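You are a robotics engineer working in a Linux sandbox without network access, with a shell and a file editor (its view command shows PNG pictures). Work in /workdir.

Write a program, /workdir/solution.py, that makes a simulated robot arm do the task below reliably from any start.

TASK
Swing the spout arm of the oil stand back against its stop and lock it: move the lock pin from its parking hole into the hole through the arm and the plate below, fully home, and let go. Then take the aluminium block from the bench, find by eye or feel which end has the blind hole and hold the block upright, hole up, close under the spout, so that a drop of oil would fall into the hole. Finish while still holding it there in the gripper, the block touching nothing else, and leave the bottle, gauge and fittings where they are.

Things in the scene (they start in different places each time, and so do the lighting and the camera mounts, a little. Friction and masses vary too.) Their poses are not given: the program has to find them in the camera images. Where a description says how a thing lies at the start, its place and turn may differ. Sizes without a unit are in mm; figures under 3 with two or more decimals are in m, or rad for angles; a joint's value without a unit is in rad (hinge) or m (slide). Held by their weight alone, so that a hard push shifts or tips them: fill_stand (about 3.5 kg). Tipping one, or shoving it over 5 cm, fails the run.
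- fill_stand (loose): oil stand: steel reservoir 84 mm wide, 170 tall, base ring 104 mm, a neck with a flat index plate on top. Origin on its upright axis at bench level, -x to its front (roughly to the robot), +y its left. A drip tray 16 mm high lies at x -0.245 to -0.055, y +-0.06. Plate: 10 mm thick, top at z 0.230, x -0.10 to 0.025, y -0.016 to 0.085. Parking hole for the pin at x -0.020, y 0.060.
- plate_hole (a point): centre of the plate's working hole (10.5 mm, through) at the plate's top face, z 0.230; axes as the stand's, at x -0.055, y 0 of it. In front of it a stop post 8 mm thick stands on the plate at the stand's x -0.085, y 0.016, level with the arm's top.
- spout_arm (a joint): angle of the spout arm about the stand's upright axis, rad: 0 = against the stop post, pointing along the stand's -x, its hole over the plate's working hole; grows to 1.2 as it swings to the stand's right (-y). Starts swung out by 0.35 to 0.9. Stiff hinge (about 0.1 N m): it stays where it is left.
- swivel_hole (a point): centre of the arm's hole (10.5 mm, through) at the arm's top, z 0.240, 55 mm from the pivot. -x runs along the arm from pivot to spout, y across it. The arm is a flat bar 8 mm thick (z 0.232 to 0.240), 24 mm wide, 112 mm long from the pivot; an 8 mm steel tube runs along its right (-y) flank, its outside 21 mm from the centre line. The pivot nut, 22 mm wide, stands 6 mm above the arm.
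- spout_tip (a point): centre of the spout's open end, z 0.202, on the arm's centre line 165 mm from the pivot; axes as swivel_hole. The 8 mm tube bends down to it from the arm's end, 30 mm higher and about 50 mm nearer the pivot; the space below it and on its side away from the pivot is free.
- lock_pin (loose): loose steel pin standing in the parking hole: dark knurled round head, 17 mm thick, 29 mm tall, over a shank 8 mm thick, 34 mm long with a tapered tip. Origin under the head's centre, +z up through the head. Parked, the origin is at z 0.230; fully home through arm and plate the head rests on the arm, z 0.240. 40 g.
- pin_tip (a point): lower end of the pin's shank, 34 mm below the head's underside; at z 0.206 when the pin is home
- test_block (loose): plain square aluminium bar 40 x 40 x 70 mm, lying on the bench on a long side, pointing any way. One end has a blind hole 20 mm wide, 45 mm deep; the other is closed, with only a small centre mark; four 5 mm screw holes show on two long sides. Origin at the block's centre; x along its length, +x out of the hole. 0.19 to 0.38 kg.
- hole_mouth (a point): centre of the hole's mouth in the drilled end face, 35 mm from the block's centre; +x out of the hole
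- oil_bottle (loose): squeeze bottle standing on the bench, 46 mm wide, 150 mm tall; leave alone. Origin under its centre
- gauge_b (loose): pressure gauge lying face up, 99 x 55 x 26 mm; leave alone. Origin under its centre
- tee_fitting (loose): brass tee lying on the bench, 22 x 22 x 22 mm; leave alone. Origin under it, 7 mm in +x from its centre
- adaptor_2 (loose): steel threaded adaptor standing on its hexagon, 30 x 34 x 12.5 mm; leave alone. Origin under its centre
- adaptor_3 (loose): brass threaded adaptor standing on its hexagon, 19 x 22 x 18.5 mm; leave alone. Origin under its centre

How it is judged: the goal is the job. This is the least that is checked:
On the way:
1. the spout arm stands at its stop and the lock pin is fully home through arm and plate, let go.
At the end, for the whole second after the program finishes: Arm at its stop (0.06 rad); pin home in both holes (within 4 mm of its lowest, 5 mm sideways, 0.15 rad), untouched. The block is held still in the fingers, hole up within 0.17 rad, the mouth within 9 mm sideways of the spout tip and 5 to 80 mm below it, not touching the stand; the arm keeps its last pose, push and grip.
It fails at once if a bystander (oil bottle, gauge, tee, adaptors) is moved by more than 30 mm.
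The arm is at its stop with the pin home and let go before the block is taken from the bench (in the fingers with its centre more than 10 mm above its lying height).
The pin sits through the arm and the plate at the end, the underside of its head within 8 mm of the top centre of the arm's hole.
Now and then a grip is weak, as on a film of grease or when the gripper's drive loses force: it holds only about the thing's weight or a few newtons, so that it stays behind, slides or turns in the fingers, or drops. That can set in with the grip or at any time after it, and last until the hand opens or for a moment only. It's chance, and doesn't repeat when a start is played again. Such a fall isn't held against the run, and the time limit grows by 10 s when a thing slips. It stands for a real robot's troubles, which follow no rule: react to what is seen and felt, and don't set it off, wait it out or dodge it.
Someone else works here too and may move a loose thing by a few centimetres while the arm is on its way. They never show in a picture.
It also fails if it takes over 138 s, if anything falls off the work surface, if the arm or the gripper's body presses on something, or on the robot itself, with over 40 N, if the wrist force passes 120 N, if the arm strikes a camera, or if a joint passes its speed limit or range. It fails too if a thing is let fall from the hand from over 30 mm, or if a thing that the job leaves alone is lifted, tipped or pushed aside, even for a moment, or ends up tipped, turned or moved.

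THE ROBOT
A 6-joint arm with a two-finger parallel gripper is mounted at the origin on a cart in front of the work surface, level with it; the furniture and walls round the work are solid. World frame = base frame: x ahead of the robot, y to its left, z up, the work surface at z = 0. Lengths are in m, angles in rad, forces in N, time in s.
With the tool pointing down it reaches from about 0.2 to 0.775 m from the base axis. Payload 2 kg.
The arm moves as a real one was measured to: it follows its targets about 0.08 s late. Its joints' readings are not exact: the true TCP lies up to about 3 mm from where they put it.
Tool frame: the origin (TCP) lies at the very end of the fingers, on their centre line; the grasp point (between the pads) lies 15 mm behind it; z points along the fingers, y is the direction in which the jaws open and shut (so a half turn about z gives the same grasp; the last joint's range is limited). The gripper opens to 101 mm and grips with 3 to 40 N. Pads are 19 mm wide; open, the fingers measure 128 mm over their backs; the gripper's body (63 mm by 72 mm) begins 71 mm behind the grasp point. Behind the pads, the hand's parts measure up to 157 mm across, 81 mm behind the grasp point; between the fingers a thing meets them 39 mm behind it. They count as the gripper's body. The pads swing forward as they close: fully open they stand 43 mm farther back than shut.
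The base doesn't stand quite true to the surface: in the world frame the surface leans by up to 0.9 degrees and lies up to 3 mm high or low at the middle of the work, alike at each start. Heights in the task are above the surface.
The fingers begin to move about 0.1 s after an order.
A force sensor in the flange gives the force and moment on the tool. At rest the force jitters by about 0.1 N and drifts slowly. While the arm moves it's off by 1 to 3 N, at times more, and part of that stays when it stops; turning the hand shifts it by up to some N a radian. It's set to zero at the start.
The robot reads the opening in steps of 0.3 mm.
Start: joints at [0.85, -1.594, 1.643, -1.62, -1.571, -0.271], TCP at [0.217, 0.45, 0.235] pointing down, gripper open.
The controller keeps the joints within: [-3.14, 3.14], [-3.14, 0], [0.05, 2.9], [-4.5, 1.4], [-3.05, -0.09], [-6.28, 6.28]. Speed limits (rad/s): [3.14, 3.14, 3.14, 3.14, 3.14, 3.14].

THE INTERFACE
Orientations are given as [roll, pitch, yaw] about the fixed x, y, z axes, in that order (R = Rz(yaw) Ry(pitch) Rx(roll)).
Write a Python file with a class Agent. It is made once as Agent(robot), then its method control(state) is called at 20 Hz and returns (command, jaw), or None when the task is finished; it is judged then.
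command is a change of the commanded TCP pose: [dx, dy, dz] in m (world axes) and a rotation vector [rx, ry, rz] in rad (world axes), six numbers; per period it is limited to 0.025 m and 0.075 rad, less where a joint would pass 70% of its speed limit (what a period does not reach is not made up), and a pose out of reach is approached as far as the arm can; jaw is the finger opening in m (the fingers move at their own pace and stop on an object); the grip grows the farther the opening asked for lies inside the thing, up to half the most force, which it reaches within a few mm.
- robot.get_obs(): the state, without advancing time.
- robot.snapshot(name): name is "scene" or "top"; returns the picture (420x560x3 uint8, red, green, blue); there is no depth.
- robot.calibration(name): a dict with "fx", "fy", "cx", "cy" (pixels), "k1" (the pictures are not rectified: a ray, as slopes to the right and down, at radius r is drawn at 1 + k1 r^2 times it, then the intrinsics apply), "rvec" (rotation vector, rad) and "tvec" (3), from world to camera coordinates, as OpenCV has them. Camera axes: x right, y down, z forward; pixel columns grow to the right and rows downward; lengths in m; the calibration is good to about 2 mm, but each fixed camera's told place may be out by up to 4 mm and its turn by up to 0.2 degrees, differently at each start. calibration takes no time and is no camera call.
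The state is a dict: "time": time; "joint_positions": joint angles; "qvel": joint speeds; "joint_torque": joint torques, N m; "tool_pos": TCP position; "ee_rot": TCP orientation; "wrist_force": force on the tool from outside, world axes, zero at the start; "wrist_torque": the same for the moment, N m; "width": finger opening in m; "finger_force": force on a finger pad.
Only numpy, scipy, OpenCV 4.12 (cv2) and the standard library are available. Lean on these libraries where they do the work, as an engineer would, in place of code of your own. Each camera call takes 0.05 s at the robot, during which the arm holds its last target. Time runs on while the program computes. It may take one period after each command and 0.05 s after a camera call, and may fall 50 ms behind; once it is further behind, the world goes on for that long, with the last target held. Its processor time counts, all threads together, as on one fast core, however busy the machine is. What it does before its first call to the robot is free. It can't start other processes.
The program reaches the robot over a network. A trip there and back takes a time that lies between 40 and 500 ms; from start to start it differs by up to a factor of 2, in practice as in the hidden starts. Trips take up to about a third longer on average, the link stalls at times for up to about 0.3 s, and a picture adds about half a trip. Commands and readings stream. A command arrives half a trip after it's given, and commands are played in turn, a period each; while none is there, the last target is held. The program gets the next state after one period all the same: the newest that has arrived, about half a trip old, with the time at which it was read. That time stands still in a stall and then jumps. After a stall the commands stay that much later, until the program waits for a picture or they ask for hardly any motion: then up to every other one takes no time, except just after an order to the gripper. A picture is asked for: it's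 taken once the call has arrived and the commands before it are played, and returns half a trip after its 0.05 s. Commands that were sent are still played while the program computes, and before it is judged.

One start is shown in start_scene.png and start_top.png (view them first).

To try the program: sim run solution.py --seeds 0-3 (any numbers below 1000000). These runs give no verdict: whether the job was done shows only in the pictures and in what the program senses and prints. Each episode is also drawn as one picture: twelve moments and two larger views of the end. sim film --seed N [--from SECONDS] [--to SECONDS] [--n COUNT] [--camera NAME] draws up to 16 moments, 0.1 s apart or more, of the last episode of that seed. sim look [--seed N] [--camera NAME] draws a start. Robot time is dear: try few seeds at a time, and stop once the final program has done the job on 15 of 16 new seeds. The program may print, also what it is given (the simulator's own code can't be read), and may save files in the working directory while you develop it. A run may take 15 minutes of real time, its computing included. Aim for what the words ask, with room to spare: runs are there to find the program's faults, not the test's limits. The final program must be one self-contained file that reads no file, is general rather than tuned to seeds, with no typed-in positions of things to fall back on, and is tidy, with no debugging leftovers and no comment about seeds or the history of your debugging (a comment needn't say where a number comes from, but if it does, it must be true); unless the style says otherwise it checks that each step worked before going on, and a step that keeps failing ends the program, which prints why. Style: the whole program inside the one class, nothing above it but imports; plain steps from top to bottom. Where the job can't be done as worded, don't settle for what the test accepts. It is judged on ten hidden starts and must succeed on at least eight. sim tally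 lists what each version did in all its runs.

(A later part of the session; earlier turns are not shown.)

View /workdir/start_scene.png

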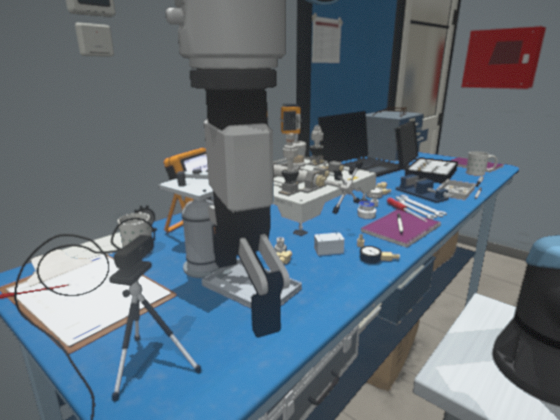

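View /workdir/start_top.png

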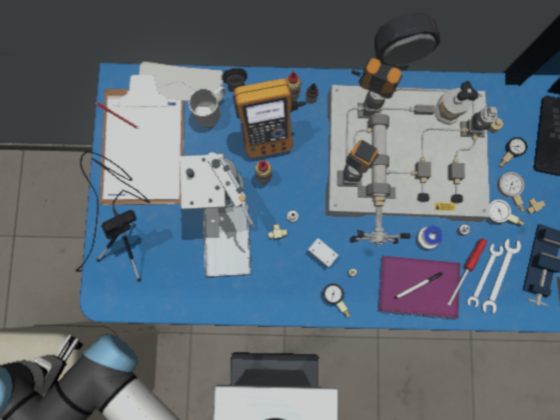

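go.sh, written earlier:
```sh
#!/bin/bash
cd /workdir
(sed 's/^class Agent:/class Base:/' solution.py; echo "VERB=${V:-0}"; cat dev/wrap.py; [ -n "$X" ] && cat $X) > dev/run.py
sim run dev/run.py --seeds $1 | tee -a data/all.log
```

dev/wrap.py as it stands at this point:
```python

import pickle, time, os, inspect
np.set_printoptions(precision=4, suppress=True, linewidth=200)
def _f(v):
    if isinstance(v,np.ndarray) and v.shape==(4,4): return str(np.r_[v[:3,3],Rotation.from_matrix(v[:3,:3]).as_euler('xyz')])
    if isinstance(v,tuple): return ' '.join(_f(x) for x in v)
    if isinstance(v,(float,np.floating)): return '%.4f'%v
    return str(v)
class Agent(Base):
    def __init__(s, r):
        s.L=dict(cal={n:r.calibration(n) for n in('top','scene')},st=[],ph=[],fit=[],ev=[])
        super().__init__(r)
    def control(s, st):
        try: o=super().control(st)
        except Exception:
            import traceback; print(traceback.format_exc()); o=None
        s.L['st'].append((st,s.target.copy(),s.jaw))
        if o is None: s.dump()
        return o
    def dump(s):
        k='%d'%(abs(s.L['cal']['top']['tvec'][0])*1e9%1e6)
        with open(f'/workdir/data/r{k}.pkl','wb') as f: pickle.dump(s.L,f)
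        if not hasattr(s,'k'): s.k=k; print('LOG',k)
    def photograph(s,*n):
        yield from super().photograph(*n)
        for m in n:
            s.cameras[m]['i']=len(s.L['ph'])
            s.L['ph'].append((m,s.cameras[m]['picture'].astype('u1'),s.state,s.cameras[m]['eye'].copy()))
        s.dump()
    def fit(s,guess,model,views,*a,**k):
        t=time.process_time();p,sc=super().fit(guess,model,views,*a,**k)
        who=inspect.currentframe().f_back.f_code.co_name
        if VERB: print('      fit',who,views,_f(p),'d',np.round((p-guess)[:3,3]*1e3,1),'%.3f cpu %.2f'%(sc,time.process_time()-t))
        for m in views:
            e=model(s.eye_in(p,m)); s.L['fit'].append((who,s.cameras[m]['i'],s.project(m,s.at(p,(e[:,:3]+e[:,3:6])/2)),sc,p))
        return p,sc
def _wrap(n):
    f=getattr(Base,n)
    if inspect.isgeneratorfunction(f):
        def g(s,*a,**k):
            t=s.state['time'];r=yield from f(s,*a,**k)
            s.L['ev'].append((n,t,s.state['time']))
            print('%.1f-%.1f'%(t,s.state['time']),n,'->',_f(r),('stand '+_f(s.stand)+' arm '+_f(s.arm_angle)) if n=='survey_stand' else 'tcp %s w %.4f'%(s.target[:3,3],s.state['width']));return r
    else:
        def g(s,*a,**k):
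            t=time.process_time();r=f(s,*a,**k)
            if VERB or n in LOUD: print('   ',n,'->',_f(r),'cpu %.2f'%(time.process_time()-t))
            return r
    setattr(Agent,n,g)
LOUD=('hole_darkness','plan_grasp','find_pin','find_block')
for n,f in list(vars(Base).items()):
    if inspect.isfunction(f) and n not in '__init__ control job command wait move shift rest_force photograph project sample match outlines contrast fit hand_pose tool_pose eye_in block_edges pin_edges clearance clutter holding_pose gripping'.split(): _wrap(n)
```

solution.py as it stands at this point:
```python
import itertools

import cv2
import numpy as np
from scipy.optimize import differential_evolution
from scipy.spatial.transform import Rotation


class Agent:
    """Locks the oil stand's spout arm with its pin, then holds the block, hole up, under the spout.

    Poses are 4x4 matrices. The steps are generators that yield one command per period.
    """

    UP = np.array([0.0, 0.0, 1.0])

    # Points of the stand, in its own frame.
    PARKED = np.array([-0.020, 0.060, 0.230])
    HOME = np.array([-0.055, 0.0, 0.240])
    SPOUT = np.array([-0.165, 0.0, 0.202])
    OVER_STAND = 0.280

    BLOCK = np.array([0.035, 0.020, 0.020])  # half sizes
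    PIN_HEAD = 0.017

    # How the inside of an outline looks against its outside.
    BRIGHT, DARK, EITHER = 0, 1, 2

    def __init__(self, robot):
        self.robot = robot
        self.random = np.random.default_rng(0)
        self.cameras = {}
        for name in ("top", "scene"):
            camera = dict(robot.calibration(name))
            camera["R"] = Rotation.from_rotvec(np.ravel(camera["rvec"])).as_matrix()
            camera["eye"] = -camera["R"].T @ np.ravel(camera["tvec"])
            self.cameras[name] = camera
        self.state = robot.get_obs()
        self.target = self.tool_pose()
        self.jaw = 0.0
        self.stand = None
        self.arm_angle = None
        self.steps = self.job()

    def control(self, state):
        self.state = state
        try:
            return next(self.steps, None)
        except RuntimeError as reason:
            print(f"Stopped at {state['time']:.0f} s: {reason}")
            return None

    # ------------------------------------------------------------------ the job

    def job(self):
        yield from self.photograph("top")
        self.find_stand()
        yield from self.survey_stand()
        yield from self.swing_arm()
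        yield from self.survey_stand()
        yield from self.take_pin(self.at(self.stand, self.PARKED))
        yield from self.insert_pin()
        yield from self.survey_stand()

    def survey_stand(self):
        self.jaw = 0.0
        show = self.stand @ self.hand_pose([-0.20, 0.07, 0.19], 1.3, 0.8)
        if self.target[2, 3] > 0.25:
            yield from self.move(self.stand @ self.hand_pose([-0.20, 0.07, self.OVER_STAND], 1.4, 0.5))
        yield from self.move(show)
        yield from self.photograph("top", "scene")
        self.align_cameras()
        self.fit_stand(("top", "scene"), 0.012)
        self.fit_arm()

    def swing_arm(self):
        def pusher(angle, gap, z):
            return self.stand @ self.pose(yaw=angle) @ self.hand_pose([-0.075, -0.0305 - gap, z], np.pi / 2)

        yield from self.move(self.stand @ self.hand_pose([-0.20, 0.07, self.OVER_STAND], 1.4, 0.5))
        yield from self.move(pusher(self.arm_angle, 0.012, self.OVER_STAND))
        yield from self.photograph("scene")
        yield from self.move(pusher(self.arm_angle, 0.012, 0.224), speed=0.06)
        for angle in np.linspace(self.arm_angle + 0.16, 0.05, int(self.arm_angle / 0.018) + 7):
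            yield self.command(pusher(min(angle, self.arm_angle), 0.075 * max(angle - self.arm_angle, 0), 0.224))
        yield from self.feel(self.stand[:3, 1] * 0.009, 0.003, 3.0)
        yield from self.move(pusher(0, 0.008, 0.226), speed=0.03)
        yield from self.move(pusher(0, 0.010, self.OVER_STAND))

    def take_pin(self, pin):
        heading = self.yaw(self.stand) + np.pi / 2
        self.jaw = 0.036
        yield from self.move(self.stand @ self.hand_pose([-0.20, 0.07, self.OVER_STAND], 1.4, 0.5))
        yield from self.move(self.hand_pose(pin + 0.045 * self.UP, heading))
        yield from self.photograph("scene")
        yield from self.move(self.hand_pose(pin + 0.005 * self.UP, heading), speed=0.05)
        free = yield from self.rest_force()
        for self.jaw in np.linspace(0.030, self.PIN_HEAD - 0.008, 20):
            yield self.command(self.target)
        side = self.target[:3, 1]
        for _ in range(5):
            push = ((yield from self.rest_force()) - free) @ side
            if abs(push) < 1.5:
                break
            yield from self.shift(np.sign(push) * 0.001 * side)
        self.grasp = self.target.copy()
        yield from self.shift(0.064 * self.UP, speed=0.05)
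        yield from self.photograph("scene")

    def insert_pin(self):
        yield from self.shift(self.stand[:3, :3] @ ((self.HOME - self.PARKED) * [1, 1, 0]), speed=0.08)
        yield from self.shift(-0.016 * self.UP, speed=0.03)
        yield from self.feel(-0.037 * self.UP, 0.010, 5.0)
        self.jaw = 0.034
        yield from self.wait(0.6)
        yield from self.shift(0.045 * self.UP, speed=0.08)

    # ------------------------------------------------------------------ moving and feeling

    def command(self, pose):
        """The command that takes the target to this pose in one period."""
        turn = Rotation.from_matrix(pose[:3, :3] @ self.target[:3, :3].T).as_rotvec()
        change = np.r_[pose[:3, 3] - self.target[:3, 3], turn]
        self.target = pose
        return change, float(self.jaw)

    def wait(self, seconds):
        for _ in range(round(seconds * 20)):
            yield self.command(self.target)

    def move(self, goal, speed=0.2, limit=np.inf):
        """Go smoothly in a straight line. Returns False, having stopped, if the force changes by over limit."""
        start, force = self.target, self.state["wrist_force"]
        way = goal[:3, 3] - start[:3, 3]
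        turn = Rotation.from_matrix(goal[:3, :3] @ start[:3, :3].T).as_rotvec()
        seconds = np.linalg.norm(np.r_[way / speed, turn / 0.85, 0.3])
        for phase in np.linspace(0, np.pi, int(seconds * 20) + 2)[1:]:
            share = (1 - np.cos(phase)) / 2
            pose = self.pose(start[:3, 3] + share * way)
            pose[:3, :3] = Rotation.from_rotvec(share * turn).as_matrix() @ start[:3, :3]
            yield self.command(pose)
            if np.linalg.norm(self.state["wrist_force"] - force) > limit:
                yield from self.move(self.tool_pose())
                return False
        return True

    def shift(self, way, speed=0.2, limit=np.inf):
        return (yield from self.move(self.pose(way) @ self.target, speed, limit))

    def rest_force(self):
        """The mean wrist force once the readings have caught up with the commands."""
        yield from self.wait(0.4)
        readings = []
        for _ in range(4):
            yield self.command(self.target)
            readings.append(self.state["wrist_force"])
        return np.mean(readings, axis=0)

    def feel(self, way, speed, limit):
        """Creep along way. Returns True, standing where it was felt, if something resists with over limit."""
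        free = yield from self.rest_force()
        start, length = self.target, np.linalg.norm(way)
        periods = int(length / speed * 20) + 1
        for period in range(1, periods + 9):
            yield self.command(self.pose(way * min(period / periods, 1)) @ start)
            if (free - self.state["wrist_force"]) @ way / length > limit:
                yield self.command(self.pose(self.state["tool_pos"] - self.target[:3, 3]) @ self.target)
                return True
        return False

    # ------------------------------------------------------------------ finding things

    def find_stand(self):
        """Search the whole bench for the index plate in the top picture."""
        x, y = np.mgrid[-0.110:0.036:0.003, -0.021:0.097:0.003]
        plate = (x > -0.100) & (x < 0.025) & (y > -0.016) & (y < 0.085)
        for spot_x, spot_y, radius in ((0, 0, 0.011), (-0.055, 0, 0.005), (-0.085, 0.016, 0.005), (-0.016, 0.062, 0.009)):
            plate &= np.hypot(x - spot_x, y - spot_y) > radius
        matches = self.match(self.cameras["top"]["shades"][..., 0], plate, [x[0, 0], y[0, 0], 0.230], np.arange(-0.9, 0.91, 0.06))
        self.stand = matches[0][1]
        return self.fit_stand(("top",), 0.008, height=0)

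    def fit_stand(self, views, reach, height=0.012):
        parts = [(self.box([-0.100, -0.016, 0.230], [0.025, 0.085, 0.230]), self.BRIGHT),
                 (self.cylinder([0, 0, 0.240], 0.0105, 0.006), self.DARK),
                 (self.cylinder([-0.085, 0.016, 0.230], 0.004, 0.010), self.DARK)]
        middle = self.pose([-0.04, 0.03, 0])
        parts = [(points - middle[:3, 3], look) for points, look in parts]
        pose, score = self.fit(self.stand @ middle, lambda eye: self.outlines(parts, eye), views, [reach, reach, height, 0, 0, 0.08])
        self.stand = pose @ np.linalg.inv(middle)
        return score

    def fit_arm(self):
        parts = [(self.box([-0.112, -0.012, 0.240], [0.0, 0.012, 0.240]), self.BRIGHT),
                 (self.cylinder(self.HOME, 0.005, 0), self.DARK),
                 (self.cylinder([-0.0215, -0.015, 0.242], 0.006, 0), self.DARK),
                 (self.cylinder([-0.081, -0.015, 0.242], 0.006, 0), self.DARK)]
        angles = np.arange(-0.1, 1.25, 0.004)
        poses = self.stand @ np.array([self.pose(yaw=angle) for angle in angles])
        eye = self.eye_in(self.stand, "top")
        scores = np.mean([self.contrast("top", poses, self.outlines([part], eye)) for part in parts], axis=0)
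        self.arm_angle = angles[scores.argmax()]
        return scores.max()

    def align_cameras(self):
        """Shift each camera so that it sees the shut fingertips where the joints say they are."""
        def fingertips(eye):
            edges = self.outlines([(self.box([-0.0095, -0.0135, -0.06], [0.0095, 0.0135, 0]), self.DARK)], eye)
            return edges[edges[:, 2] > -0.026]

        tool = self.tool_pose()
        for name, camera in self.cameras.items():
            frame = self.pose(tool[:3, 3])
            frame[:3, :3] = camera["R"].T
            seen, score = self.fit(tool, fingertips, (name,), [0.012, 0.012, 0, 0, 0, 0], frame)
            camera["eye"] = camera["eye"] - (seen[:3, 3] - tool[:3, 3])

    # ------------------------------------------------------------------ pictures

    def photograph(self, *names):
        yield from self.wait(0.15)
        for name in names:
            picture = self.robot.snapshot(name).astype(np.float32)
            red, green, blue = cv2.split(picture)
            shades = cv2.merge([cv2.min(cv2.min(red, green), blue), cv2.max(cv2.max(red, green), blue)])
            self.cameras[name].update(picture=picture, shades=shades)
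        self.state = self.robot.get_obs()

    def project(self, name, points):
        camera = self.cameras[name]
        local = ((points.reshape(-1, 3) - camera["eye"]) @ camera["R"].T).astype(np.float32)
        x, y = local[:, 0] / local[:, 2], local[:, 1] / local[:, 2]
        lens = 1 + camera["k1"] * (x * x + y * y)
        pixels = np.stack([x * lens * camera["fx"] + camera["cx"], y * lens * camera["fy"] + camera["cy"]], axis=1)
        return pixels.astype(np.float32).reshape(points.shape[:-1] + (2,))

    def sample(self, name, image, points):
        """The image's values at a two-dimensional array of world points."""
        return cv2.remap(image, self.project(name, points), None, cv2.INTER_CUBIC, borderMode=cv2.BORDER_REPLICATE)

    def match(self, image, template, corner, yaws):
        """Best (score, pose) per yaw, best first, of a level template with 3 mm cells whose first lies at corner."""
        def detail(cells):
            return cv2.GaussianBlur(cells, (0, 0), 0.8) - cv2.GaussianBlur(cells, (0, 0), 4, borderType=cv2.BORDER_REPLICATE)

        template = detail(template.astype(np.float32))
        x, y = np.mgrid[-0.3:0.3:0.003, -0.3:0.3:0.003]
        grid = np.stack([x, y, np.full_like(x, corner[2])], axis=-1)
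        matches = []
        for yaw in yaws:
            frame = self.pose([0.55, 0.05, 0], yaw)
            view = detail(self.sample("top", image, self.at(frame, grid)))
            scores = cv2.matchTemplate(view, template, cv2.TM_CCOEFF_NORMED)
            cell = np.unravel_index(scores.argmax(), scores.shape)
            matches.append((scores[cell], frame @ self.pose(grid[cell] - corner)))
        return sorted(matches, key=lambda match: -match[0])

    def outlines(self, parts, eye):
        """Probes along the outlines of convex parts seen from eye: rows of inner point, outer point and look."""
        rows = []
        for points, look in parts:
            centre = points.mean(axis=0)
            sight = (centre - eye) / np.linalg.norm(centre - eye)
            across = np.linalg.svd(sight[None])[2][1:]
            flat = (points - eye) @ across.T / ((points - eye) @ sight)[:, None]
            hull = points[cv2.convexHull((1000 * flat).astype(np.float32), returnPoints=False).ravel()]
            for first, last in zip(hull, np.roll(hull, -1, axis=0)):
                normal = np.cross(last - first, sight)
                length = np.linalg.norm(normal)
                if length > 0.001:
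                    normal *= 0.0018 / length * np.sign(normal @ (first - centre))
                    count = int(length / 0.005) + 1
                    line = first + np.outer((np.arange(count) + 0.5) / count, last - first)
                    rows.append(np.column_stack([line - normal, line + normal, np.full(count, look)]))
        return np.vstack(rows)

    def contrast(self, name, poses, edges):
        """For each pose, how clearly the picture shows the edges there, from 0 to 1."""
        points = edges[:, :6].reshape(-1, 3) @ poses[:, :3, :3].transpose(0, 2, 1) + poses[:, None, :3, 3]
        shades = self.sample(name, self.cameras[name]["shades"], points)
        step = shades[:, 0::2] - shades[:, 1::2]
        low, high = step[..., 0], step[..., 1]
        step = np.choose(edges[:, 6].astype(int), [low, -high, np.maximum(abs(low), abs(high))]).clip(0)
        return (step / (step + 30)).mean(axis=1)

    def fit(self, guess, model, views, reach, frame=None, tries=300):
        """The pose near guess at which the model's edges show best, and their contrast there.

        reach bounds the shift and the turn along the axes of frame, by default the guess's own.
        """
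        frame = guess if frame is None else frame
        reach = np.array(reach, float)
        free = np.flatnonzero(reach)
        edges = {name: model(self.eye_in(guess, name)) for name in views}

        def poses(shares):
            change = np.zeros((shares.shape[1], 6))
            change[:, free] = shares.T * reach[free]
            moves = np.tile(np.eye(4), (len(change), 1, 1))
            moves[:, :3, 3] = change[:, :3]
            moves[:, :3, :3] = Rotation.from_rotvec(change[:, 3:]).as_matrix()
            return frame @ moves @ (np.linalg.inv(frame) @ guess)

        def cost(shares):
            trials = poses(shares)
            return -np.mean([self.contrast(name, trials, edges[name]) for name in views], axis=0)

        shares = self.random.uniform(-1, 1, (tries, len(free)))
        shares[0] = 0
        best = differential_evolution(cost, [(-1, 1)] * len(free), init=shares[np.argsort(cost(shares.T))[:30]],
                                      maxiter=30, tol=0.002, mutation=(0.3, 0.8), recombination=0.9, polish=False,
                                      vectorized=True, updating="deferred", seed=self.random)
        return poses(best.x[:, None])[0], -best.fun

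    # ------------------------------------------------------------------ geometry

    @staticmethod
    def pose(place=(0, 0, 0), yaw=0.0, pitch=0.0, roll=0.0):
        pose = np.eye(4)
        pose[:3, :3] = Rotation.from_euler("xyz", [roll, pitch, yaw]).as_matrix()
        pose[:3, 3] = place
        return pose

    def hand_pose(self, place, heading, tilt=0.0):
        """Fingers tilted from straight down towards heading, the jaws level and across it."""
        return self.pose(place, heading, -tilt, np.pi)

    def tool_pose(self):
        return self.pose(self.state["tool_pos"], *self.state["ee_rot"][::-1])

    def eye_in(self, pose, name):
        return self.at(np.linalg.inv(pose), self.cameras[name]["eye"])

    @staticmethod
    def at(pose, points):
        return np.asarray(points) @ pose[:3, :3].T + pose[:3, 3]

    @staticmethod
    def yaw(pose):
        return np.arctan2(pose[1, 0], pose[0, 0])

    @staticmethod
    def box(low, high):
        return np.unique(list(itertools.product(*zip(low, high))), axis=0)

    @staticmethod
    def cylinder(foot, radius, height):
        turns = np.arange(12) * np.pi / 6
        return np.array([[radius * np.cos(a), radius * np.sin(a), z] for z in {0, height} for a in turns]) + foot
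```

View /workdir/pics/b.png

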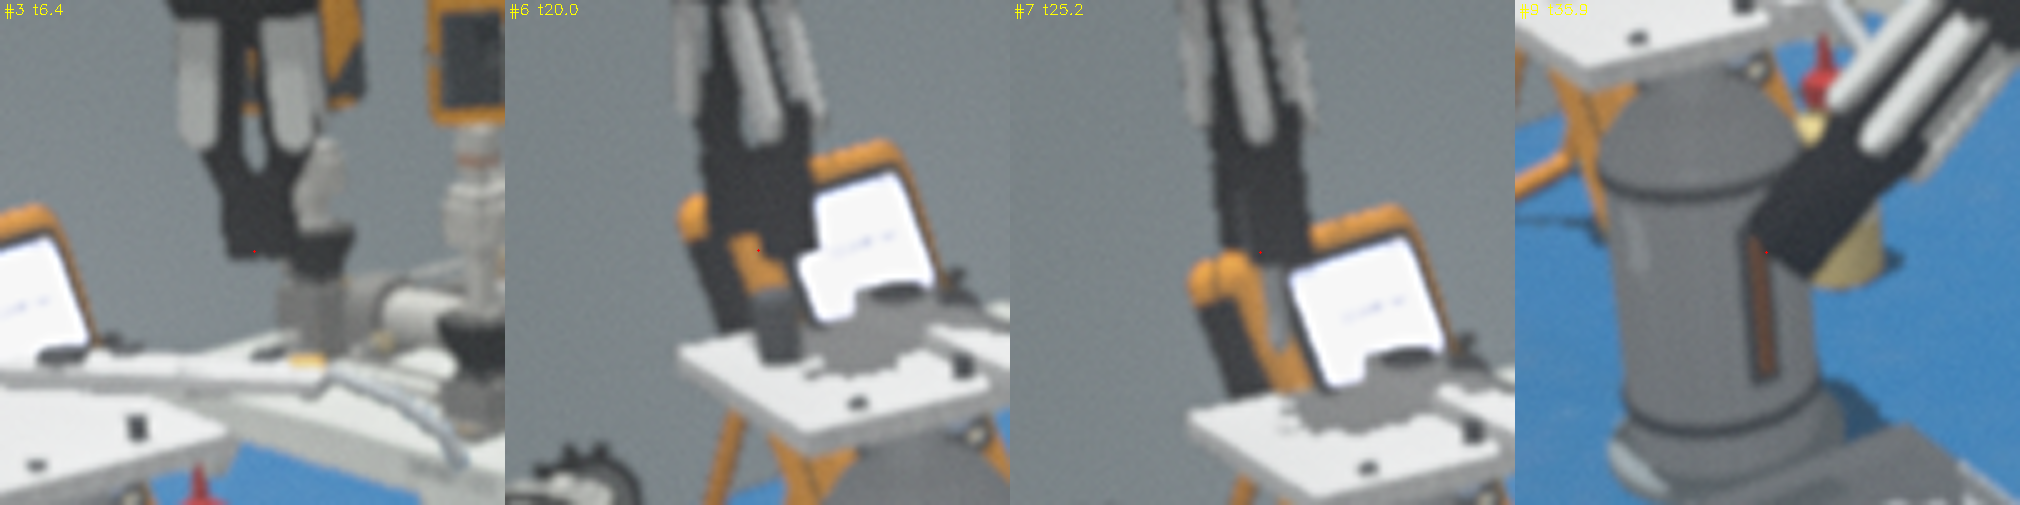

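```bash
cd /workdir; python3 - <<'E'
s=open('solution.py').read()
a=s.index("    # ------------------------------------------------------------------ the job")
b=s.index("    # ------------------------------------------------------------------ finding things")
s=s[:a]+'''    # ------------------------------------------------------------------ the job

    def job(self):
        yield from self.photograph("top")
        self.find_stand()
        yield from self.survey_stand()
        yield from self.attempt(self.swing_arm, 3, "the spout arm does not reach its stop")
        yield from self.attempt(self.lock_arm, 4, "the lock pin does not go home")
        yield from self.leave_stand()
        yield from self.attempt(self.present_block, 6, "the block does not stay upright under the spout")
        print(f"Done at {self.state['time']:.0f} s")

    def attempt(self, step, times, complaint):
        for _ in range(times):
            try:
                return (yield from step())
            except self.Setback as reason:
                print(f"Setback at {self.state['time']:.0f} s: {reason}")
        raise RuntimeError(complaint)

    # ------------------------------------------------------------------ 1. look at the stand

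    def survey_stand(self):
        """Show both cameras the fingertips beside the spout, then measure the stand against them."""
        self.jaw = 0.0
        if self.target[2, 3] > 0.25:
            yield from self.leave_stand()
        yield from self.move(self.stand @ self.hand_pose([-0.20, 0.07, 0.19], 1.3, 0.8))
        yield from self.photograph("top", "scene")
        self.align_cameras()
        self.find_stand()
        self.stand, _ = self.fit_stand(("top", "scene"), [0.008, 0.008, 0.012, 0, 0, 0.05])
        self.arm_angle = self.fit_arm()

    def leave_stand(self):
        """Go to the point in front of the plate from which the hand passes over everything on it."""
        yield from self.move(self.stand @ self.hand_pose([-0.20, 0.07, self.OVER_STAND], 1.4, 0.5))

    def confirm_stand(self):
        """A last look before touching the stand, in case someone has moved it."""
        yield from self.photograph("scene")
        _, here = self.fit_stand(("scene",), [0.004, 0.004, 0, 0, 0, 0.02])
        _, elsewhere = self.fit_stand(("scene",), [0.05, 0.05, 0, 0, 0, 0.3], tries=3000)
        if elsewhere > here + 0.1:
            yield from self.survey_stand()
            raise self.Setback("the stand has been moved")

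    # ------------------------------------------------------------------ 2. swing the arm to its stop

    def swing_arm(self):
        def pusher(angle, gap, height):
            place = [-0.075, -0.021 - self.PAD / 2 - gap, height]
            return self.stand @ self.pose(yaw=angle) @ self.hand_pose(place, np.pi / 2)

        start = max(self.arm_angle, 0.04)
        yield from self.leave_stand()
        yield from self.move(pusher(start, 0.012, self.OVER_STAND))
        yield from self.confirm_stand()
        if (yield from self.move(pusher(start, 0.012, 0.224), speed=0.06, limit=8)):
            yield from self.move(pusher(start, 0, 0.224), speed=0.03)
            for angle in np.linspace(start, 0.04, int(start / 0.018)):
                yield self.command(pusher(angle, 0, 0.224))
            # The stand slides at a few newtons, so the stop is met very gently.
            yield from self.feel(0.005 * self.stand[:3, 1], speed=0.003, limit=1.3)
            yield from self.move(pusher(0, 0.010, 0.226), speed=0.03)
        yield from self.shift((self.OVER_STAND - self.target[2, 3]) * self.UP)
        yield from self.survey_stand()
        if self.arm_angle > 0.02:
            raise self.Setback(f"the arm still stands at {self.arm_angle:.2f} rad")

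    # ------------------------------------------------------------------ 3. move the pin

    def lock_arm(self):
        if self.find_pin() != "parked":
            raise RuntimeError("the lock pin is not in its parking hole")
        if (yield from self.take_pin()):
            yield from self.insert_pin()
        yield from self.release(0.034)
        yield from self.shift(max(self.OVER_STAND + 0.01 - self.target[2, 3], 0.03) * self.UP, speed=0.08)
        yield from self.survey_stand()
        if self.find_pin() != "home":
            raise self.Setback("the pin is not home")

    def take_pin(self):
        self.jaw = 0.036
        yield from self.leave_stand()
        yield from self.move(self.stand @ self.hand_pose(self.PARKED + 0.045 * self.UP, np.pi / 2))
        yield from self.confirm_stand()
        if not (yield from self.shift(-0.040 * self.UP, speed=0.05, limit=8)):
            return False
        free = yield from self.rest_force()
        if not (yield from self.grip(self.PIN_HEAD)):
            return False
        across = self.target[:3, 1]
        for _ in range(4):
            push = ((yield from self.rest_force()) - free) @ across
            if abs(push) < 1.5:
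                break
            yield from self.shift(np.sign(push) * 0.001 * across)
        # High enough for the tip to clear the arm even if the head has slid down the pads.
        yield from self.shift(0.064 * self.UP, speed=0.05)
        yield from self.settle()
        return self.gripping(self.PIN_HEAD)

    def insert_pin(self):
        yield from self.shift(self.stand[:3, :3] @ ((self.HOME - self.PARKED) * [1, 1, 0]), speed=0.08)
        over = self.target
        for aside in ([0, 0], [0, -0.003], [0.003, 0], [-0.003, 0], [0, 0.003]):
            yield from self.move(self.pose(self.stand[:3, :2] @ aside - 0.012 * self.UP) @ over, speed=0.03)
            yield from self.feel(-0.041 * self.UP, speed=0.010, limit=5)
            if self.target[2, 3] < over[2, 3] - 0.036 or not self.gripping(self.PIN_HEAD):
                return
            yield from self.move(over, speed=0.05)
        yield from self.shift(self.stand[:3, :3] @ ((self.PARKED - self.HOME) * [1, 1, 0]), speed=0.08)
        yield from self.feel(-0.063 * self.UP, speed=0.015, limit=5)

    # ------------------------------------------------------------------ 4. hold the block under the spout

    def present_block(self):
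        yield from self.take_block()
        try:
            yield from self.turn_hole_up()
            yield from self.hold_under_spout()
        except self.Setback:
            yield from self.put_block_down()
            raise

    def take_block(self):
        self.jaw = 0.056
        yield from self.move(self.hand_pose([0.29, 0.03, 0.25], np.pi / 3))
        yield from self.photograph("top", "scene")
        block = self.find_block()
        self.room = self.map_room(block)
        grasp, self.jaw = self.plan_grasp(block)
        hover = grasp @ self.pose([0, 0, -0.050])
        yield from self.move(self.pose([-0.04, 0, 0.10]) @ hover)
        yield from self.move(hover, speed=0.12)
        yield from self.photograph("scene")
        _, here = self.fit(block, self.block_edges, ("scene",), [0.003, 0.003, 0, 0, 0, 0.05])
        _, elsewhere = self.fit(block, self.block_edges, ("scene",), [0.05, 0.05, 0, 0, 0, 0.6], tries=4000)
        trouble = None
        if elsewhere > here + 0.06:
            trouble = "the block has been moved"
        elif not (yield from self.move(grasp, speed=0.03, limit=7)):
            trouble = "the fingers met something on the way down"
        elif not (yield from self.grip(self.BLOCK_WIDTH)):
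            trouble = "the block is not between the fingers"
        if trouble:
            yield from self.release(0.052)
        self.in_hand = np.linalg.inv(grasp) @ block
        yield from self.move(hover, speed=0.06)
        yield from self.settle()
        if not self.gripping(self.BLOCK_WIDTH):
            yield from self.shift([-0.04, 0, 0.10])
            raise self.Setback(trouble or "the block stayed behind")

    def turn_hole_up(self):
        """Beside the tray, show the top camera one end and, if that is the closed one, the other."""
        beside = self.beside_spout()
        yield from self.shift([-0.02, 0, 0.07])
        upright = self.holding_pose(beside)
        if self.in_hand[2, 0] > 0.05 or (self.in_hand[2, 0] > -0.05 and upright[:3, 1] @ self.target[:3, 1] < 0):
            self.in_hand = self.in_hand @ self.pose(yaw=np.pi)
            upright = self.holding_pose(beside)
        yield from self.move(self.hand_pose(beside, self.yaw(upright @ self.pose(yaw=np.pi / 2)) + np.pi / 2))
        for _ in range(2):
            yield from self.bring_upright(beside, 0.015, 0.2)
            if self.hole_darkness() > 0.15:
                return
            self.in_hand = self.in_hand @ self.pose(yaw=np.pi)
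        raise self.Setback("neither end of the block shows a hole")

    def hold_under_spout(self):
        yield from self.bring_upright(self.under_spout(), 0.003, 0.06)
        self.hole_darkness()

    def bring_upright(self, place, miss, lean):
        """Move, look and correct until the block stands at place, +x up, within miss and lean."""
        for _ in range(3):
            goal = self.holding_pose(place)
            if not -0.75 < goal[2, 2] < 0.13:
                raise self.Setback("the block sits too askew in the fingers")
            yield from self.roll_towards(goal)
            yield from self.move(goal, speed=0.1)
            yield from self.photograph("top", "scene")
            if not self.gripping(self.BLOCK_WIDTH):
                raise self.Setback("the block has dropped")
            block = self.fit_held_block()
            if np.linalg.norm(block[:3, 3] - place) < miss and block[2, 0] > np.cos(lean):
                return
        raise self.Setback("the block keeps shifting in the fingers")

    def roll_towards(self, goal):
        """If the goal has the jaws the other way round, turn the last joint by half a turn, away from its limit."""
        if goal[:3, 1] @ self.target[:3, 1] < 0:
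            yield from self.move(self.target @ self.pose(yaw=-3.14 * np.sign(self.state["joint_positions"][5])))

    def put_block_down(self):
        """Lay the block on a free part of the bench, to take it afresh."""
        beside = self.beside_spout()
        yield from self.shift((beside - self.target[:3, 3]) * [1, 1, 0], speed=0.12)
        heading = self.reach_heading(beside, np.pi / 2)
        axis = self.in_hand[:3, 0]
        tilt = np.arctan(axis[2] / axis[0]) if self.gripping(self.BLOCK_WIDTH) else 0.0
        ways = [self.hand_pose(beside, heading, tilt), self.hand_pose(beside, heading, -tilt) @ self.pose(yaw=np.pi)]
        level = ways[int(tilt < 0 if abs(tilt) > 0.35 else ways[0][:3, 1] @ self.target[:3, 1] < 0)]
        yield from self.roll_towards(level)
        yield from self.move(level)
        if self.gripping(self.BLOCK_WIDTH):
            way = self.free_spot(beside) - (level @ self.in_hand)[:3, 3]
            yield from self.shift(way + 0.060 * self.UP)
            yield from self.shift(-0.045 * self.UP, speed=0.06)
            yield from self.feel(-0.022 * self.UP, speed=0.010, limit=3)
            yield from self.release(0.056)
            yield from self.move(self.target @ self.pose([0, 0, -0.05]))
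            yield from self.shift(0.1 * self.UP)

    def under_spout(self):
        """Where the block's centre belongs, its mouth 25 mm below the spout."""
        return self.at(self.stand, self.SPOUT) - (0.025 + self.BLOCK[0]) * self.UP

    def beside_spout(self):
        """A place clear of the tray on the stand's right, no nearer the robot than the arm can fold."""
        place = self.under_spout() + [-0.07, -0.125, 0]
        place[0] = max(place[0], 0.40)
        return place

    def holding_pose(self, place):
        """The hand pose that puts the block's centre at place with its +x up."""
        axis = self.in_hand[:3, 0]
        tilt = np.arccos(-axis[2])
        hand = self.hand_pose(place, self.reach_heading(place, tilt), tilt) @ self.pose(yaw=np.pi * (axis[0] < 0))
        return hand @ self.pose(-self.in_hand[:3, 3])

    def reach_heading(self, place, tilt):
        """The heading from the right that keeps the wrist nearest the robot, yet off its base and joint 5's limit."""
        for heading in np.arange(0.85, 1.6, 0.02):
            along = self.hand_pose(place, heading, tilt)[:2, 2]
            wrist = place[:2] - self.WRIST_TO_GRASP * along
            radius = np.linalg.norm(wrist)
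            if radius > 0.34:
                base = np.arctan2(wrist[1], wrist[0]) - np.arcsin(self.WRIST_OFFSET / radius)
                if heading - base - np.pi / 2 > 0.24:
                    break
        return heading

    def plan_grasp(self, block):
        """The hand pose and opening, as central and as upright as the things around the block allow."""
        if abs(block[2, 0]) < 0.5:
            heading = (self.yaw(block) + np.pi / 6) % np.pi - np.pi / 6
            choices = itertools.product([heading], (0, 0.25, -0.25, 0.5, -0.5), (0, 0.008, -0.008, 0.016, -0.016))
        else:
            heading = (self.yaw(block @ self.pose(yaw=np.pi / 2)) - 0.3) % (np.pi / 2) + 0.3
            choices = itertools.product([heading], (0.85,), (0.006,))
        plans = []
        for (heading, tilt, along), opening in itertools.product(choices, (0.056, 0.050)):
            grasp = self.hand_pose(self.at(block, [along, 0, 0]), heading, tilt) @ self.pose([0, 0, 0.018 - 0.008 * abs(tilt)])
            fingers = self.lattice([self.PAD / 2, opening / 2 + 0.0135], -0.008, -0.038)
            knuckles = self.lattice([0.015, opening / 2 + 0.030], -0.05, -0.09)
            body = self.lattice([0.032, 0.036], -0.10, -0.22)
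            low = self.clearance("low", self.at(grasp, fingers)).min()
            tall = self.clearance("tall", self.at(grasp, np.vstack([knuckles, body]))).min()
            awkward = 0.020 * abs(tilt) + 0.2 * abs(along) - 0.2 * opening
            plans.append((awkward + max(0.006 - low, 0) + max(0.008 - tall, 0), grasp, opening))
        return min(plans, key=lambda plan: plan[0])[1:]

    def free_spot(self, near):
        """The place for the lying block's centre, close to near, that has the most room around it."""
        x, y = np.mgrid[-0.06:0.08:0.005, -0.10:0.04:0.005]
        spots = np.stack([x + near[0], y + near[1], np.full_like(x, self.bench + self.BLOCK[2])], axis=-1)
        room = np.minimum(self.clearance("low", spots), self.clearance("tall", spots + 0.15 * self.UP) - 0.02)
        merit = np.minimum(room, 0.06) - 0.05 * np.hypot(x, y)
        return spots.reshape(-1, 3)[merit.argmax()]

    # ------------------------------------------------------------------ moving and feeling

    def command(self, pose):
        """The command that takes the target to this pose in one period."""
        turn = Rotation.from_matrix(pose[:3, :3] @ self.target[:3, :3].T).as_rotvec()
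        change = np.r_[pose[:3, 3] - self.target[:3, 3], turn]
        self.target = pose
        return change, float(self.jaw)

    def wait(self, seconds, until=lambda: False):
        for _ in range(round(seconds * 20)):
            yield self.command(self.target)
            if until():
                break

    def settle(self):
        """Wait until the readings have caught up with the commands."""
        yield from self.wait(1.0, lambda: np.linalg.norm(self.state["tool_pos"] - self.target[:3, 3]) < 0.0007)

    def move(self, goal, speed=0.2, limit=np.inf):
        """Go smoothly in a straight line. Returns False, having stopped, if the force changes by over limit."""
        start, force = self.target, self.state["wrist_force"]
        way = goal[:3, 3] - start[:3, 3]
        turn = Rotation.from_matrix(goal[:3, :3] @ start[:3, :3].T).as_rotvec()
        seconds = np.linalg.norm(np.r_[way / speed, turn / 0.85, 0.3])
        for phase in np.linspace(0, np.pi, int(seconds * 20) + 2)[1:]:
            share = (1 - np.cos(phase)) / 2
            pose = self.pose(start[:3, 3] + share * way)
            pose[:3, :3] = Rotation.from_rotvec(share * turn).as_matrix() @ start[:3, :3]
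            yield self.command(pose)
            if np.linalg.norm(self.state["wrist_force"] - force) > limit:
                yield from self.move(self.tool_pose())
                return False
        return True

    def shift(self, way, speed=0.2, limit=np.inf):
        return (yield from self.move(self.pose(way) @ self.target, speed, limit))

    def rest_force(self):
        yield from self.settle()
        readings = []
        for _ in range(4):
            yield self.command(self.target)
            readings.append(self.state["wrist_force"])
        return np.mean(readings, axis=0)

    def feel(self, way, speed, limit):
        """Creep along way. Returns True, standing where it was felt, if something resists with over limit."""
        free = yield from self.rest_force()
        start, length = self.target, np.linalg.norm(way)
        periods = int(length / speed * 20) + 1
        for period in range(1, periods + 11):
            yield self.command(self.pose(way * min(period / periods, 1)) @ start)
            if (free - self.state["wrist_force"]) @ way / length > limit:
                yield self.command(self.pose(self.state["tool_pos"] - self.target[:3, 3]) @ self.target)
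                return True
        return False

    def grip(self, width):
        """Close gently on a thing of this width. Returns whether it is there."""
        for self.jaw in np.arange(self.jaw, width - 0.011, -0.0015):
            yield self.command(self.target)
        yield from self.wait(1.2, lambda: self.state["finger_force"] > 12)
        return self.gripping(width)

    def gripping(self, width):
        return abs(self.state["width"] - width) < 0.004

    def release(self, opening):
        self.jaw = opening
        yield from self.wait(1.5, lambda: self.state["width"] > opening - 0.003)

'''+s[b:]
s=s.replace('''    PIN_HEAD = 0.017
''','''    BLOCK_WIDTH = 0.040
    PIN_HEAD = 0.017

    # The robot.
    PAD = 0.019
    WRIST_TO_GRASP = 0.318
    WRIST_OFFSET = 0.1333  # of the wrist from the plane of the upper arm
''').replace('''    def __init__(self, robot):''','''    class Setback(Exception):
        """A step did not work, and the hand is ready to try it again."""

    def __init__(self, robot):''').replace('''        self.arm_angle = None
''','''        self.arm_angle = None
        self.bench = None  # its height under the block
        self.room = None  # distance maps of what stands around the block
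        self.in_hand = None  # the block's pose in the tool frame
''')
s=s.replace('''        return self.fit_stand(("top",), 0.008, height=0)

    def fit_stand(self, views, reach, height=0.012):''','''        self.stand, score = self.fit_stand(("top",), [0.008, 0.008, 0, 0, 0, 0.08])
        if score < 0.3:
            raise RuntimeError("the oil stand is not to be seen")

    def fit_stand(self, views, reach, tries=300):''')
s=s.replace('''views, [reach, reach, height, 0, 0, 0.08])
        self.stand = pose @ np.linalg.inv(middle)
        return score''','''views, reach, tries=tries)
        return pose @ np.linalg.inv(middle), score''')
s=s.replace('''        self.arm_angle = angles[scores.argmax()]
        return scores.max()
''','''        return angles[scores.argmax()]

    def find_pin(self):
        """Where the pin's head is seen: "parked", "home" or None."""
        def head(eye):
            return self.outlines([(self.cylinder([0, 0, 0], self.PIN_HEAD / 2, 0.029), self.DARK)], eye)

        for name, place in (("parked", self.PARKED), ("home", self.HOME)):
            seat = self.stand @ self.pose(place)
            pose, score = self.fit(seat, head, ("top", "scene"), [0.003, 0.003, 0.012, 0, 0, 0])
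            if score > 0.33 and abs(pose[2, 3] - seat[2, 3]) < 0.004:
                return name
        return None

    def find_block(self):
        """Search the whole bench for the block, lying or standing."""
        shades = self.cameras["top"]["shades"]
        metal = shades[..., 0] - 0.4 * shades[..., 1]
        x, y = np.mgrid[-0.045:0.046:0.003, -0.030:0.031:0.003]
        found = []
        for half_length, height, pitch, turn in ((0.035, 0.040, 0, np.pi), (0.020, 0.070, -np.pi / 2, np.pi / 2)):
            face = (abs(x) < half_length) & (abs(y) < 0.020)
            for _, place in self.match(metal, face, [x[0, 0], y[0, 0], height], np.arange(0, turn, 0.13))[:2]:
                guess = place @ self.pose([0, 0, height / 2 + self.stand[2, 3]], pitch=pitch)
                found.append(self.fit(guess, self.block_edges, ("top", "scene"), [0.006, 0.006, 0.007, 0, 0, 0.15]))
        block, score = max(found, key=lambda fit: fit[1])
        if score < 0.35:
            raise self.Setback("the block is not to be seen")
        self.bench = block[2, 3] - abs(block[2, :3]) @ self.BLOCK
        return block

    def fit_held_block(self):
        """Measure how the block sits between the pads, along which it can slide and turn."""
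        tool = self.tool_pose()
        frame = tool @ self.pose(self.in_hand[:3, 3] * [1, 0, 1])
        attitude = self.pose(-self.in_hand[:3, 3]) @ self.in_hand
        found = []
        for turn in np.arange(-3, 3) * np.pi / 6:
            guess = frame @ self.pose(pitch=turn) @ attitude
            found.append(self.fit(guess, self.block_edges, ("top", "scene"), [0.03, 0.003, 0.015, 0, 0.3, 0], frame, 1000))
        block, _ = max(found, key=lambda fit: fit[1])
        self.in_hand = np.linalg.inv(tool) @ block
        return block

    def block_edges(self, eye):
        corners = self.box(-self.BLOCK, self.BLOCK)
        faces = [corners[corners[:, axis] * eye[axis] > 0] for axis in range(3) if abs(eye[axis]) > 0.25 * np.linalg.norm(eye)]
        return self.outlines([(face, self.EITHER) for face in faces], eye)

    def hole_darkness(self):
        """By what share the middle of the held block's upper end is darker than its rim."""
        end = self.tool_pose() @ self.in_hand @ self.pose([self.BLOCK[0], 0, 0], pitch=np.pi / 2)
        rings = np.array([self.cylinder([0, 0, 0], radius, 0) for radius in (0.007, 0.015)])
        middle, rim = self.sample("top", self.cameras["top"]["shades"], self.at(end, rings))[..., 1]
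        return 1 - middle.mean() / np.median(rim)

    def map_room(self, block):
        """Signed distances in the top picture, in pixels, to anything but bench and block, and to what may be tall."""
        def pixels(pose, points):
            return cv2.convexHull(self.project("top", self.at(pose, points))).round().astype(np.int32)

        red, green, blue = cv2.split(self.cameras["top"]["picture"])
        low = (red > 0.6 * blue).astype(np.uint8)
        cv2.fillConvexPoly(low, pixels(block, self.box(-self.BLOCK - 0.004, self.BLOCK + 0.004)), 0)
        tall = low.copy()
        cv2.fillConvexPoly(tall, pixels(self.stand, self.box([-0.255, -0.07, 0], [-0.055, 0.07, 0.016])), 0)
        _, labels, stats, _ = cv2.connectedComponentsWithStats(tall)
        large = stats[:, cv2.CC_STAT_AREA] > 1500
        large[labels[(red > 2 * green) & (red > 2 * blue)]] = True  # the bottle, by its red cap
        tall &= large[labels]
        cv2.fillConvexPoly(tall, pixels(self.stand, self.box([-0.169, -0.004, 0.202], [0, 0.004, 0.240])), 1)
        return {name: cv2.distanceTransform(1 - mask, cv2.DIST_L2, 5) - cv2.distanceTransform(mask, cv2.DIST_L2, 5)
                for name, mask in (("low", low), ("tall", tall))}

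    def clearance(self, kind, points):
        camera = self.cameras["top"]
        return self.sample("top", self.room[kind], points) * (camera["eye"][2] - points[..., 2]) / camera["fx"]
''')
s=s.replace("by default the guess's own.","by default the world's, placed at the guess.").replace("frame = guess if frame","frame = self.pose(guess[:3, 3]) if frame")
s=s.replace('''            camera["eye"] = camera["eye"] - (seen[:3, 3] - tool[:3, 3])''','''            if score > 0.35:
                camera["sightings"] += 1
                camera["eye"] = camera["eye"] - (seen[:3, 3] - tool[:3, 3]) / camera["sightings"]''').replace("dict(robot.calibration(name))","dict(robot.calibration(name), sightings=0)")
s+='''
    @staticmethod
    def lattice(half, front, back):
        """Points that fill a box on the tool's axis."""
        points = np.mgrid[-half[0]:half[0]:5j, -half[1]:half[1]:9j, back:front:5j]
        return points.reshape(3, -1, 5).transpose(1, 2, 0)
'''
open('solution.py','w').write(s)
w=open('dev/wrap.py').read().replace("gripping'","gripping settle attempt leave_stand under_spout beside_spout reach_heading map_room roll_towards'").replace("'find_block')","'find_block','fit_held_block')")
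open('dev/wrap.py','w').write(w)
E
V=1 dev/go.sh 8
```

```text
seed 8: ran (58.08 s, 1.68 s of it while the program computed)
  peaks (forces smoothed over 0.04 s; joint_speed as a share of its limit): {'wrist_N': 7.07, 'joint_speed': 0.59}; upsets: ['test_block was moved 16 mm at 37.1 s']
  printed:
    /workdir/dev/run.py:467: UserWarning: Gimbal lock detected. Setting third angle to zero since it is not possible to uniquely determine all angles.
      found.append(self.fit(guess, self.block_edges, ("top", "scene"), [0.006, 0.006, 0.007, 0, 0, 0.15]))
    LOG 402365
          fit fit_stand ('top',) [ 0.6461  0.1415  0.      0.      0.     -0.0404] d [-0.5  1.1  0. ] 0.674 cpu 0.02
        fit_stand -> [ 0.6848  0.1099  0.      0.      0.     -0.0404] 0.6744 cpu 0.02
        find_stand -> None cpu 0.11
          fit align_cameras ('top',) [ 0.4875  0.1861  0.19    3.1416 -0.8     1.2596] d [-0.3 -1.8 -0. ] 0.730 cpu 0.00
          fit align_cameras ('scene',) [ 0.4898  0.1889  0.1921  3.1416 -0.8     1.2596] d [2.  1.  2.1] 0.723 cpu 0.00
        align_cameras -> None cpu 0.01
          fit fit_stand ('top',) [ 0.6464  0.1433  0.      0.      0.     -0.0427] d [-0.3 -0.1  0. ] 0.678 cpu 0.01
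        fit_stand -> [ 0.6851  0.1116  0.      0.      0.     -0.0427] 0.6782 cpu 0.02
        find_stand -> None cpu 0.08
          fit fit_stand ('top', 'scene') [ 0.6462  0.1433  0.001   0.      0.     -0.0397] d [-0.2  0.1  1. ] 0.597 cpu 0.02
        fit_stand -> [ 0.685   0.1117  0.001   0.      0.     -0.0397] 0.5975 cpu 0.02
        fit_arm -> 0.3960 cpu 0.01
    0.5-3.9 survey_stand -> None stand [ 0.685   0.1117  0.001   0.      0.     -0.0397] arm 0.3960
          fit fit_stand ('scene',) [ 0.6455  0.143   0.001   0.      0.     -0.0567] d [-0.8 -0.3  0. ] 0.515 cpu 0.00
        fit_stand -> [ 0.6837  0.1108  0.001   0.      0.     -0.0567] 0.5147 cpu 0.01
          fit fit_stand ('scene',) [ 0.6457  0.1436  0.001   0.      0.     -0.0366] d [-0.6  0.3  0. ] 0.514 cpu 0.07
        fit_stand -> [ 0.6845  0.1122  0.001   0.      0.     -0.0366] 0.5137 cpu 0.07
    6.1-6.7 confirm_stand -> None tcp [0.6295 0.0458 0.281 ] w -0.0000
    9.5-10.7 feel -> True tcp [0.6099 0.0813 0.2248] w -0.0000
          fit align_cameras ('top',) [ 0.4879  0.1892  0.191   3.1416 -0.8     1.2604] d [-0.1 -0.4 -0. ] 0.731 cpu 0.00
          fit align_cameras ('scene',) [ 0.4883  0.1897  0.1915  3.1416 -0.8     1.2604] d [0.3 0.1 0.5] 0.715 cpu 0.00
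        align_cameras -> None cpu 0.01
          fit fit_stand ('top',) [ 0.6466  0.1426  0.      0.      0.     -0.0408] d [-0.4 -0.4  0. ] 0.639 cpu 0.02
        fit_stand -> [ 0.6854  0.111   0.      0.      0.     -0.0408] 0.6391 cpu 0.02
        find_stand -> None cpu 0.08
          fit fit_stand ('top', 'scene') [ 0.6467  0.1426  0.0007  0.      0.     -0.0388] d [ 0.1 -0.   0.7] 0.546 cpu 0.02
        fit_stand -> [ 0.6855  0.1111  0.0007  0.      0.     -0.0388] 0.5459 cpu 0.02
        fit_arm -> -0.0400 cpu 0.01
    11.5-14.4 survey_stand -> None stand [ 0.6855  0.1111  0.0007  0.      0.     -0.0388] arm -0.0400
    3.9-14.4 swing_arm -> None tcp [0.4879 0.1896 0.191 ] w -0.0000
          fit find_pin ('top', 'scene') [ 0.6668  0.1718  0.2306  0.      0.     -0.0388] d [-1.   0.  -0.1] 0.724 cpu 0.00
        find_pin -> parked cpu 0.01
          fit fit_stand ('scene',) [ 0.6471  0.1427  0.0007  0.      0.     -0.0485] d [0.4 0.1 0. ] 0.386 cpu 0.01
        fit_stand -> [ 0.6856  0.1108  0.0007  0.      0.     -0.0485] 0.3856 cpu 0.01
          fit fit_stand ('scene',) [ 0.647   0.1423  0.0007  0.      0.     -0.0521] d [ 0.3 -0.2  0. ] 0.385 cpu 0.06
        fit_stand -> [ 0.6854  0.1103  0.0007  0.      0.     -0.0521] 0.3853 cpu 0.06
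    16.5-17.0 confirm_stand -> None tcp [0.6679 0.1718 0.2757] w 0.0361
    18.6-19.8 grip -> True tcp [0.6679 0.1718 0.2357] w 0.0159
    14.4-21.8 take_pin -> True tcp [0.6679 0.1718 0.2997] w 0.0159
    23.3-28.5 feel -> False tcp [0.6306 0.1132 0.2467] w 0.0159
    21.8-28.5 insert_pin -> None tcp [0.6306 0.1132 0.2467] w 0.0159
    28.5-29.0 release -> None tcp [0.6306 0.1132 0.2467] w 0.0332
          fit align_cameras ('top',) [ 0.4884  0.1889  0.1907  3.1416 -0.8     1.2612] d [0.1 0.2 0. ] 0.733 cpu 0.00
          fit align_cameras ('scene',) [ 0.4885  0.1888  0.1907  3.1416 -0.8     1.2612] d [ 0.1  0.1 -0. ] 0.718 cpu 0.00
        align_cameras -> None cpu 0.01
          fit fit_stand ('top',) [ 0.6466  0.1426  0.      0.      0.     -0.0425] d [-3.4 -0.4  0. ] 0.639 cpu 0.01
        fit_stand -> [ 0.6853  0.1109  0.      0.      0.     -0.0425] 0.6395 cpu 0.01
        find_stand -> None cpu 0.07
          fit fit_stand ('top', 'scene') [ 0.6463  0.1425  0.001   0.      0.     -0.0445] d [-0.4 -0.1  1. ] 0.549 cpu 0.02
        fit_stand -> [ 0.6849  0.1107  0.001   0.      0.     -0.0445] 0.5492 cpu 0.02
        fit_arm -> -0.0280 cpu 0.01
    29.7-32.5 survey_stand -> None stand [ 0.6849  0.1107  0.001   0.      0.     -0.0445] arm -0.0280
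          fit find_pin ('top', 'scene') [ 0.667   0.1711  0.2428  0.      0.     -0.0445] d [-0.7 -0.5 11.8] 0.164 cpu 0.00
          fit find_pin ('top', 'scene') [ 0.6293  0.1137  0.2414  0.      0.     -0.0445] d [-0.6  0.5  0.4] 0.657 cpu 0.00
        find_pin -> home cpu 0.02
    14.4-32.5 lock_arm -> None tcp [0.4884 0.1888 0.1907] w -0.0000
          fit find_block ('top', 'scene') [ 0.4266 -0.0508  0.0196  0.      0.      1.5498] d [ 0.7 -0.2 -1.4] 0.653 cpu 0.01
          fit find_block ('top', 'scene') [ 0.4272 -0.0512  0.0193  0.      0.      1.5454] d [ 0.5 -0.6 -1.7] 0.655 cpu 0.01
          fit find_block ('top', 'scene') [ 0.425  -0.0642  0.0319  0.0241 -1.5708  0.    ] d [ 1.   2.8 -4.1] 0.410 cpu 0.01
          fit find_block ('top', 'scene') [ 0.4238 -0.2065  0.0409  0.5848 -1.5708  0.    ] d [-1.3  0.5  4.9] 0.531 cpu 0.01
        find_block -> [ 0.4272 -0.0512  0.0193  0.      0.      1.5454] cpu 0.12
        plan_grasp -> [ 0.4272 -0.0512  0.0013 -3.1416  0.      1.5454] 0.0560 cpu 0.01
          fit take_block ('scene',) [ 0.4302 -0.0482  0.0193  0.      0.      1.4959] d [3. 3. 0.] 0.282 cpu 0.02
          fit take_block ('scene',) [ 0.4362 -0.0385  0.0193  0.      0.      1.5386] d [ 9.  12.7  0. ] 0.507 cpu 0.08
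    38.7-38.9 release -> None tcp [ 0.4272 -0.0512  0.0513] w 0.0559
    Setback at 40 s: the block has been moved
          fit find_block ('top', 'scene') [ 0.4358 -0.0381  0.0196  0.      0.      1.5576] d [ 0.8  0.7 -1.3] 0.650 cpu 0.01
          fit find_block ('top', 'scene') [ 0.4359 -0.0382  0.0194  0.      0.      1.5519] d [ 1.6  1.5 -1.6] 0.650 cpu 0.01
          fit find_block ('top', 'scene') [ 0.4335 -0.0516  0.0325 -0.0121 -1.5708  0.    ] d [ 0.5  0.4 -3.5] 0.404 cpu 0.01
          fit find_block ('top', 'scene') [ 0.4235 -0.2065  0.0407  0.5634 -1.5708  0.    ] d [-1.6  0.6  4.7] 0.533 cpu 0.01
        find_block -> [ 0.4359 -0.0382  0.0194  0.      0.      1.5519] cpu 0.12
        plan_grasp -> [ 0.4359 -0.0382  0.0014  3.1416  0.      1.5519] 0.0560 cpu 0.01
          fit take_block ('scene',) [ 0.4366 -0.0382  0.0194  0.      0.      1.5556] d [0.7 0.  0. ] 0.500 cpu 0.00
          fit take_block ('scene',) [ 0.4365 -0.0379  0.0194  0.      0.      1.5611] d [0.6 0.3 0. ] 0.500 cpu 0.06
    46.7-47.9 grip -> True tcp [ 0.4359 -0.0382  0.0014] w 0.0398
    40.0-49.3 take_block -> None tcp [ 0.4359 -0.0382  0.0514] w 0.0398
          fit fit_held_block ('top', 'scene') [ 0.4431 -0.0162  0.1499 -0.0002 -0.132   0.85  ] d [-7.  -9.3  7. ] 0.554 cpu 0.02
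          fit fit_held_block ('top', 'scene') [ 0.44   -0.018   0.1532 -0.0002 -0.3904  0.8501] d [-10.1 -11.1  10.3] 0.469 cpu 0.02
          fit fit_held_block ('top', 'scene') [ 0.4453 -0.014   0.1403 -0.0007 -1.3285  0.8507] d [-4.8 -7.  -2.6] 0.519 cpu 0.02
          fit fit_held_block ('top', 'scene') [ 0.4498 -0.0069  0.1395 -0.0087 -1.5516  0.8587] d [-0.3  0.  -3.4] 0.674 cpu 0.01
          fit fit_held_block ('top', 'scene') [ 0.4437 -0.0173  0.1376 -3.1413 -0.8586 -2.2918] d [ -6.4 -10.4  -5.3] 0.510 cpu 0.02
          fit fit_held_block ('top', 'scene') [ 0.4433 -0.0174  0.1396 -3.1413 -0.822  -2.2918] d [ -6.8 -10.5  -3.3] 0.516 cpu 0.03
        fit_held_block -> [ 0.4498 -0.0069  0.1395 -0.0087 -1.5516  0.8587] cpu 0.14
    50.8-53.7 bring_upright -> None tcp [0.462  0.0066 0.143 ] w 0.0398
        hole_darkness -> 0.2073 cpu 0.00
    49.3-53.7 turn_hole_up -> None tcp [0.462  0.0066 0.143 ] w 0.0398
          fit fit_held_block ('top', 'scene') [ 0.5133  0.106   0.1529 -0.     -0.1421  1.0699] d [ -7. -12.  10.] 0.499 cpu 0.02
          fit fit_held_block ('top', 'scene') [ 0.5167  0.1145  0.1716 -0.     -0.8092  1.0699] d [-3.6 -3.5 28.7] 0.427 cpu 0.02
          fit fit_held_block ('top', 'scene') [ 0.5158  0.1085  0.1438 -0.     -1.302   1.07  ] d [-4.5 -9.5  0.9] 0.487 cpu 0.02
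          fit fit_held_block ('top', 'scene') [ 0.5207  0.1186  0.1425 -3.1415 -1.5484 -2.0717] d [ 0.4  0.6 -0.4] 0.587 cpu 0.02
          fit fit_held_block ('top', 'scene') [ 0.5173  0.1096  0.1422 -3.1416 -0.7999 -2.0717] d [-3.  -8.3 -0.7] 0.454 cpu 0.02
          fit fit_held_block ('top', 'scene') [ 0.5156  0.1074  0.1428 -3.1416 -0.8186 -2.0717] d [ -4.7 -10.5  -0.1] 0.470 cpu 0.02
        fit_held_block -> [ 0.5207  0.1186  0.1425 -3.1415 -1.5484 -2.0717] cpu 0.14
    53.7-56.4 bring_upright -> None tcp [0.529  0.1339 0.1467] w 0.0398
        hole_darkness -> 0.2849 cpu 0.00
    53.7-56.4 hold_under_spout -> None tcp [0.529  0.1339 0.1467] w 0.0398
    40.0-56.4 present_block -> None tcp [0.529  0.1339 0.1467] w 0.0398
    Done at 56 s
seed 8 drawn, picture: /workdir/pics/film_4_8.png
1 run
```

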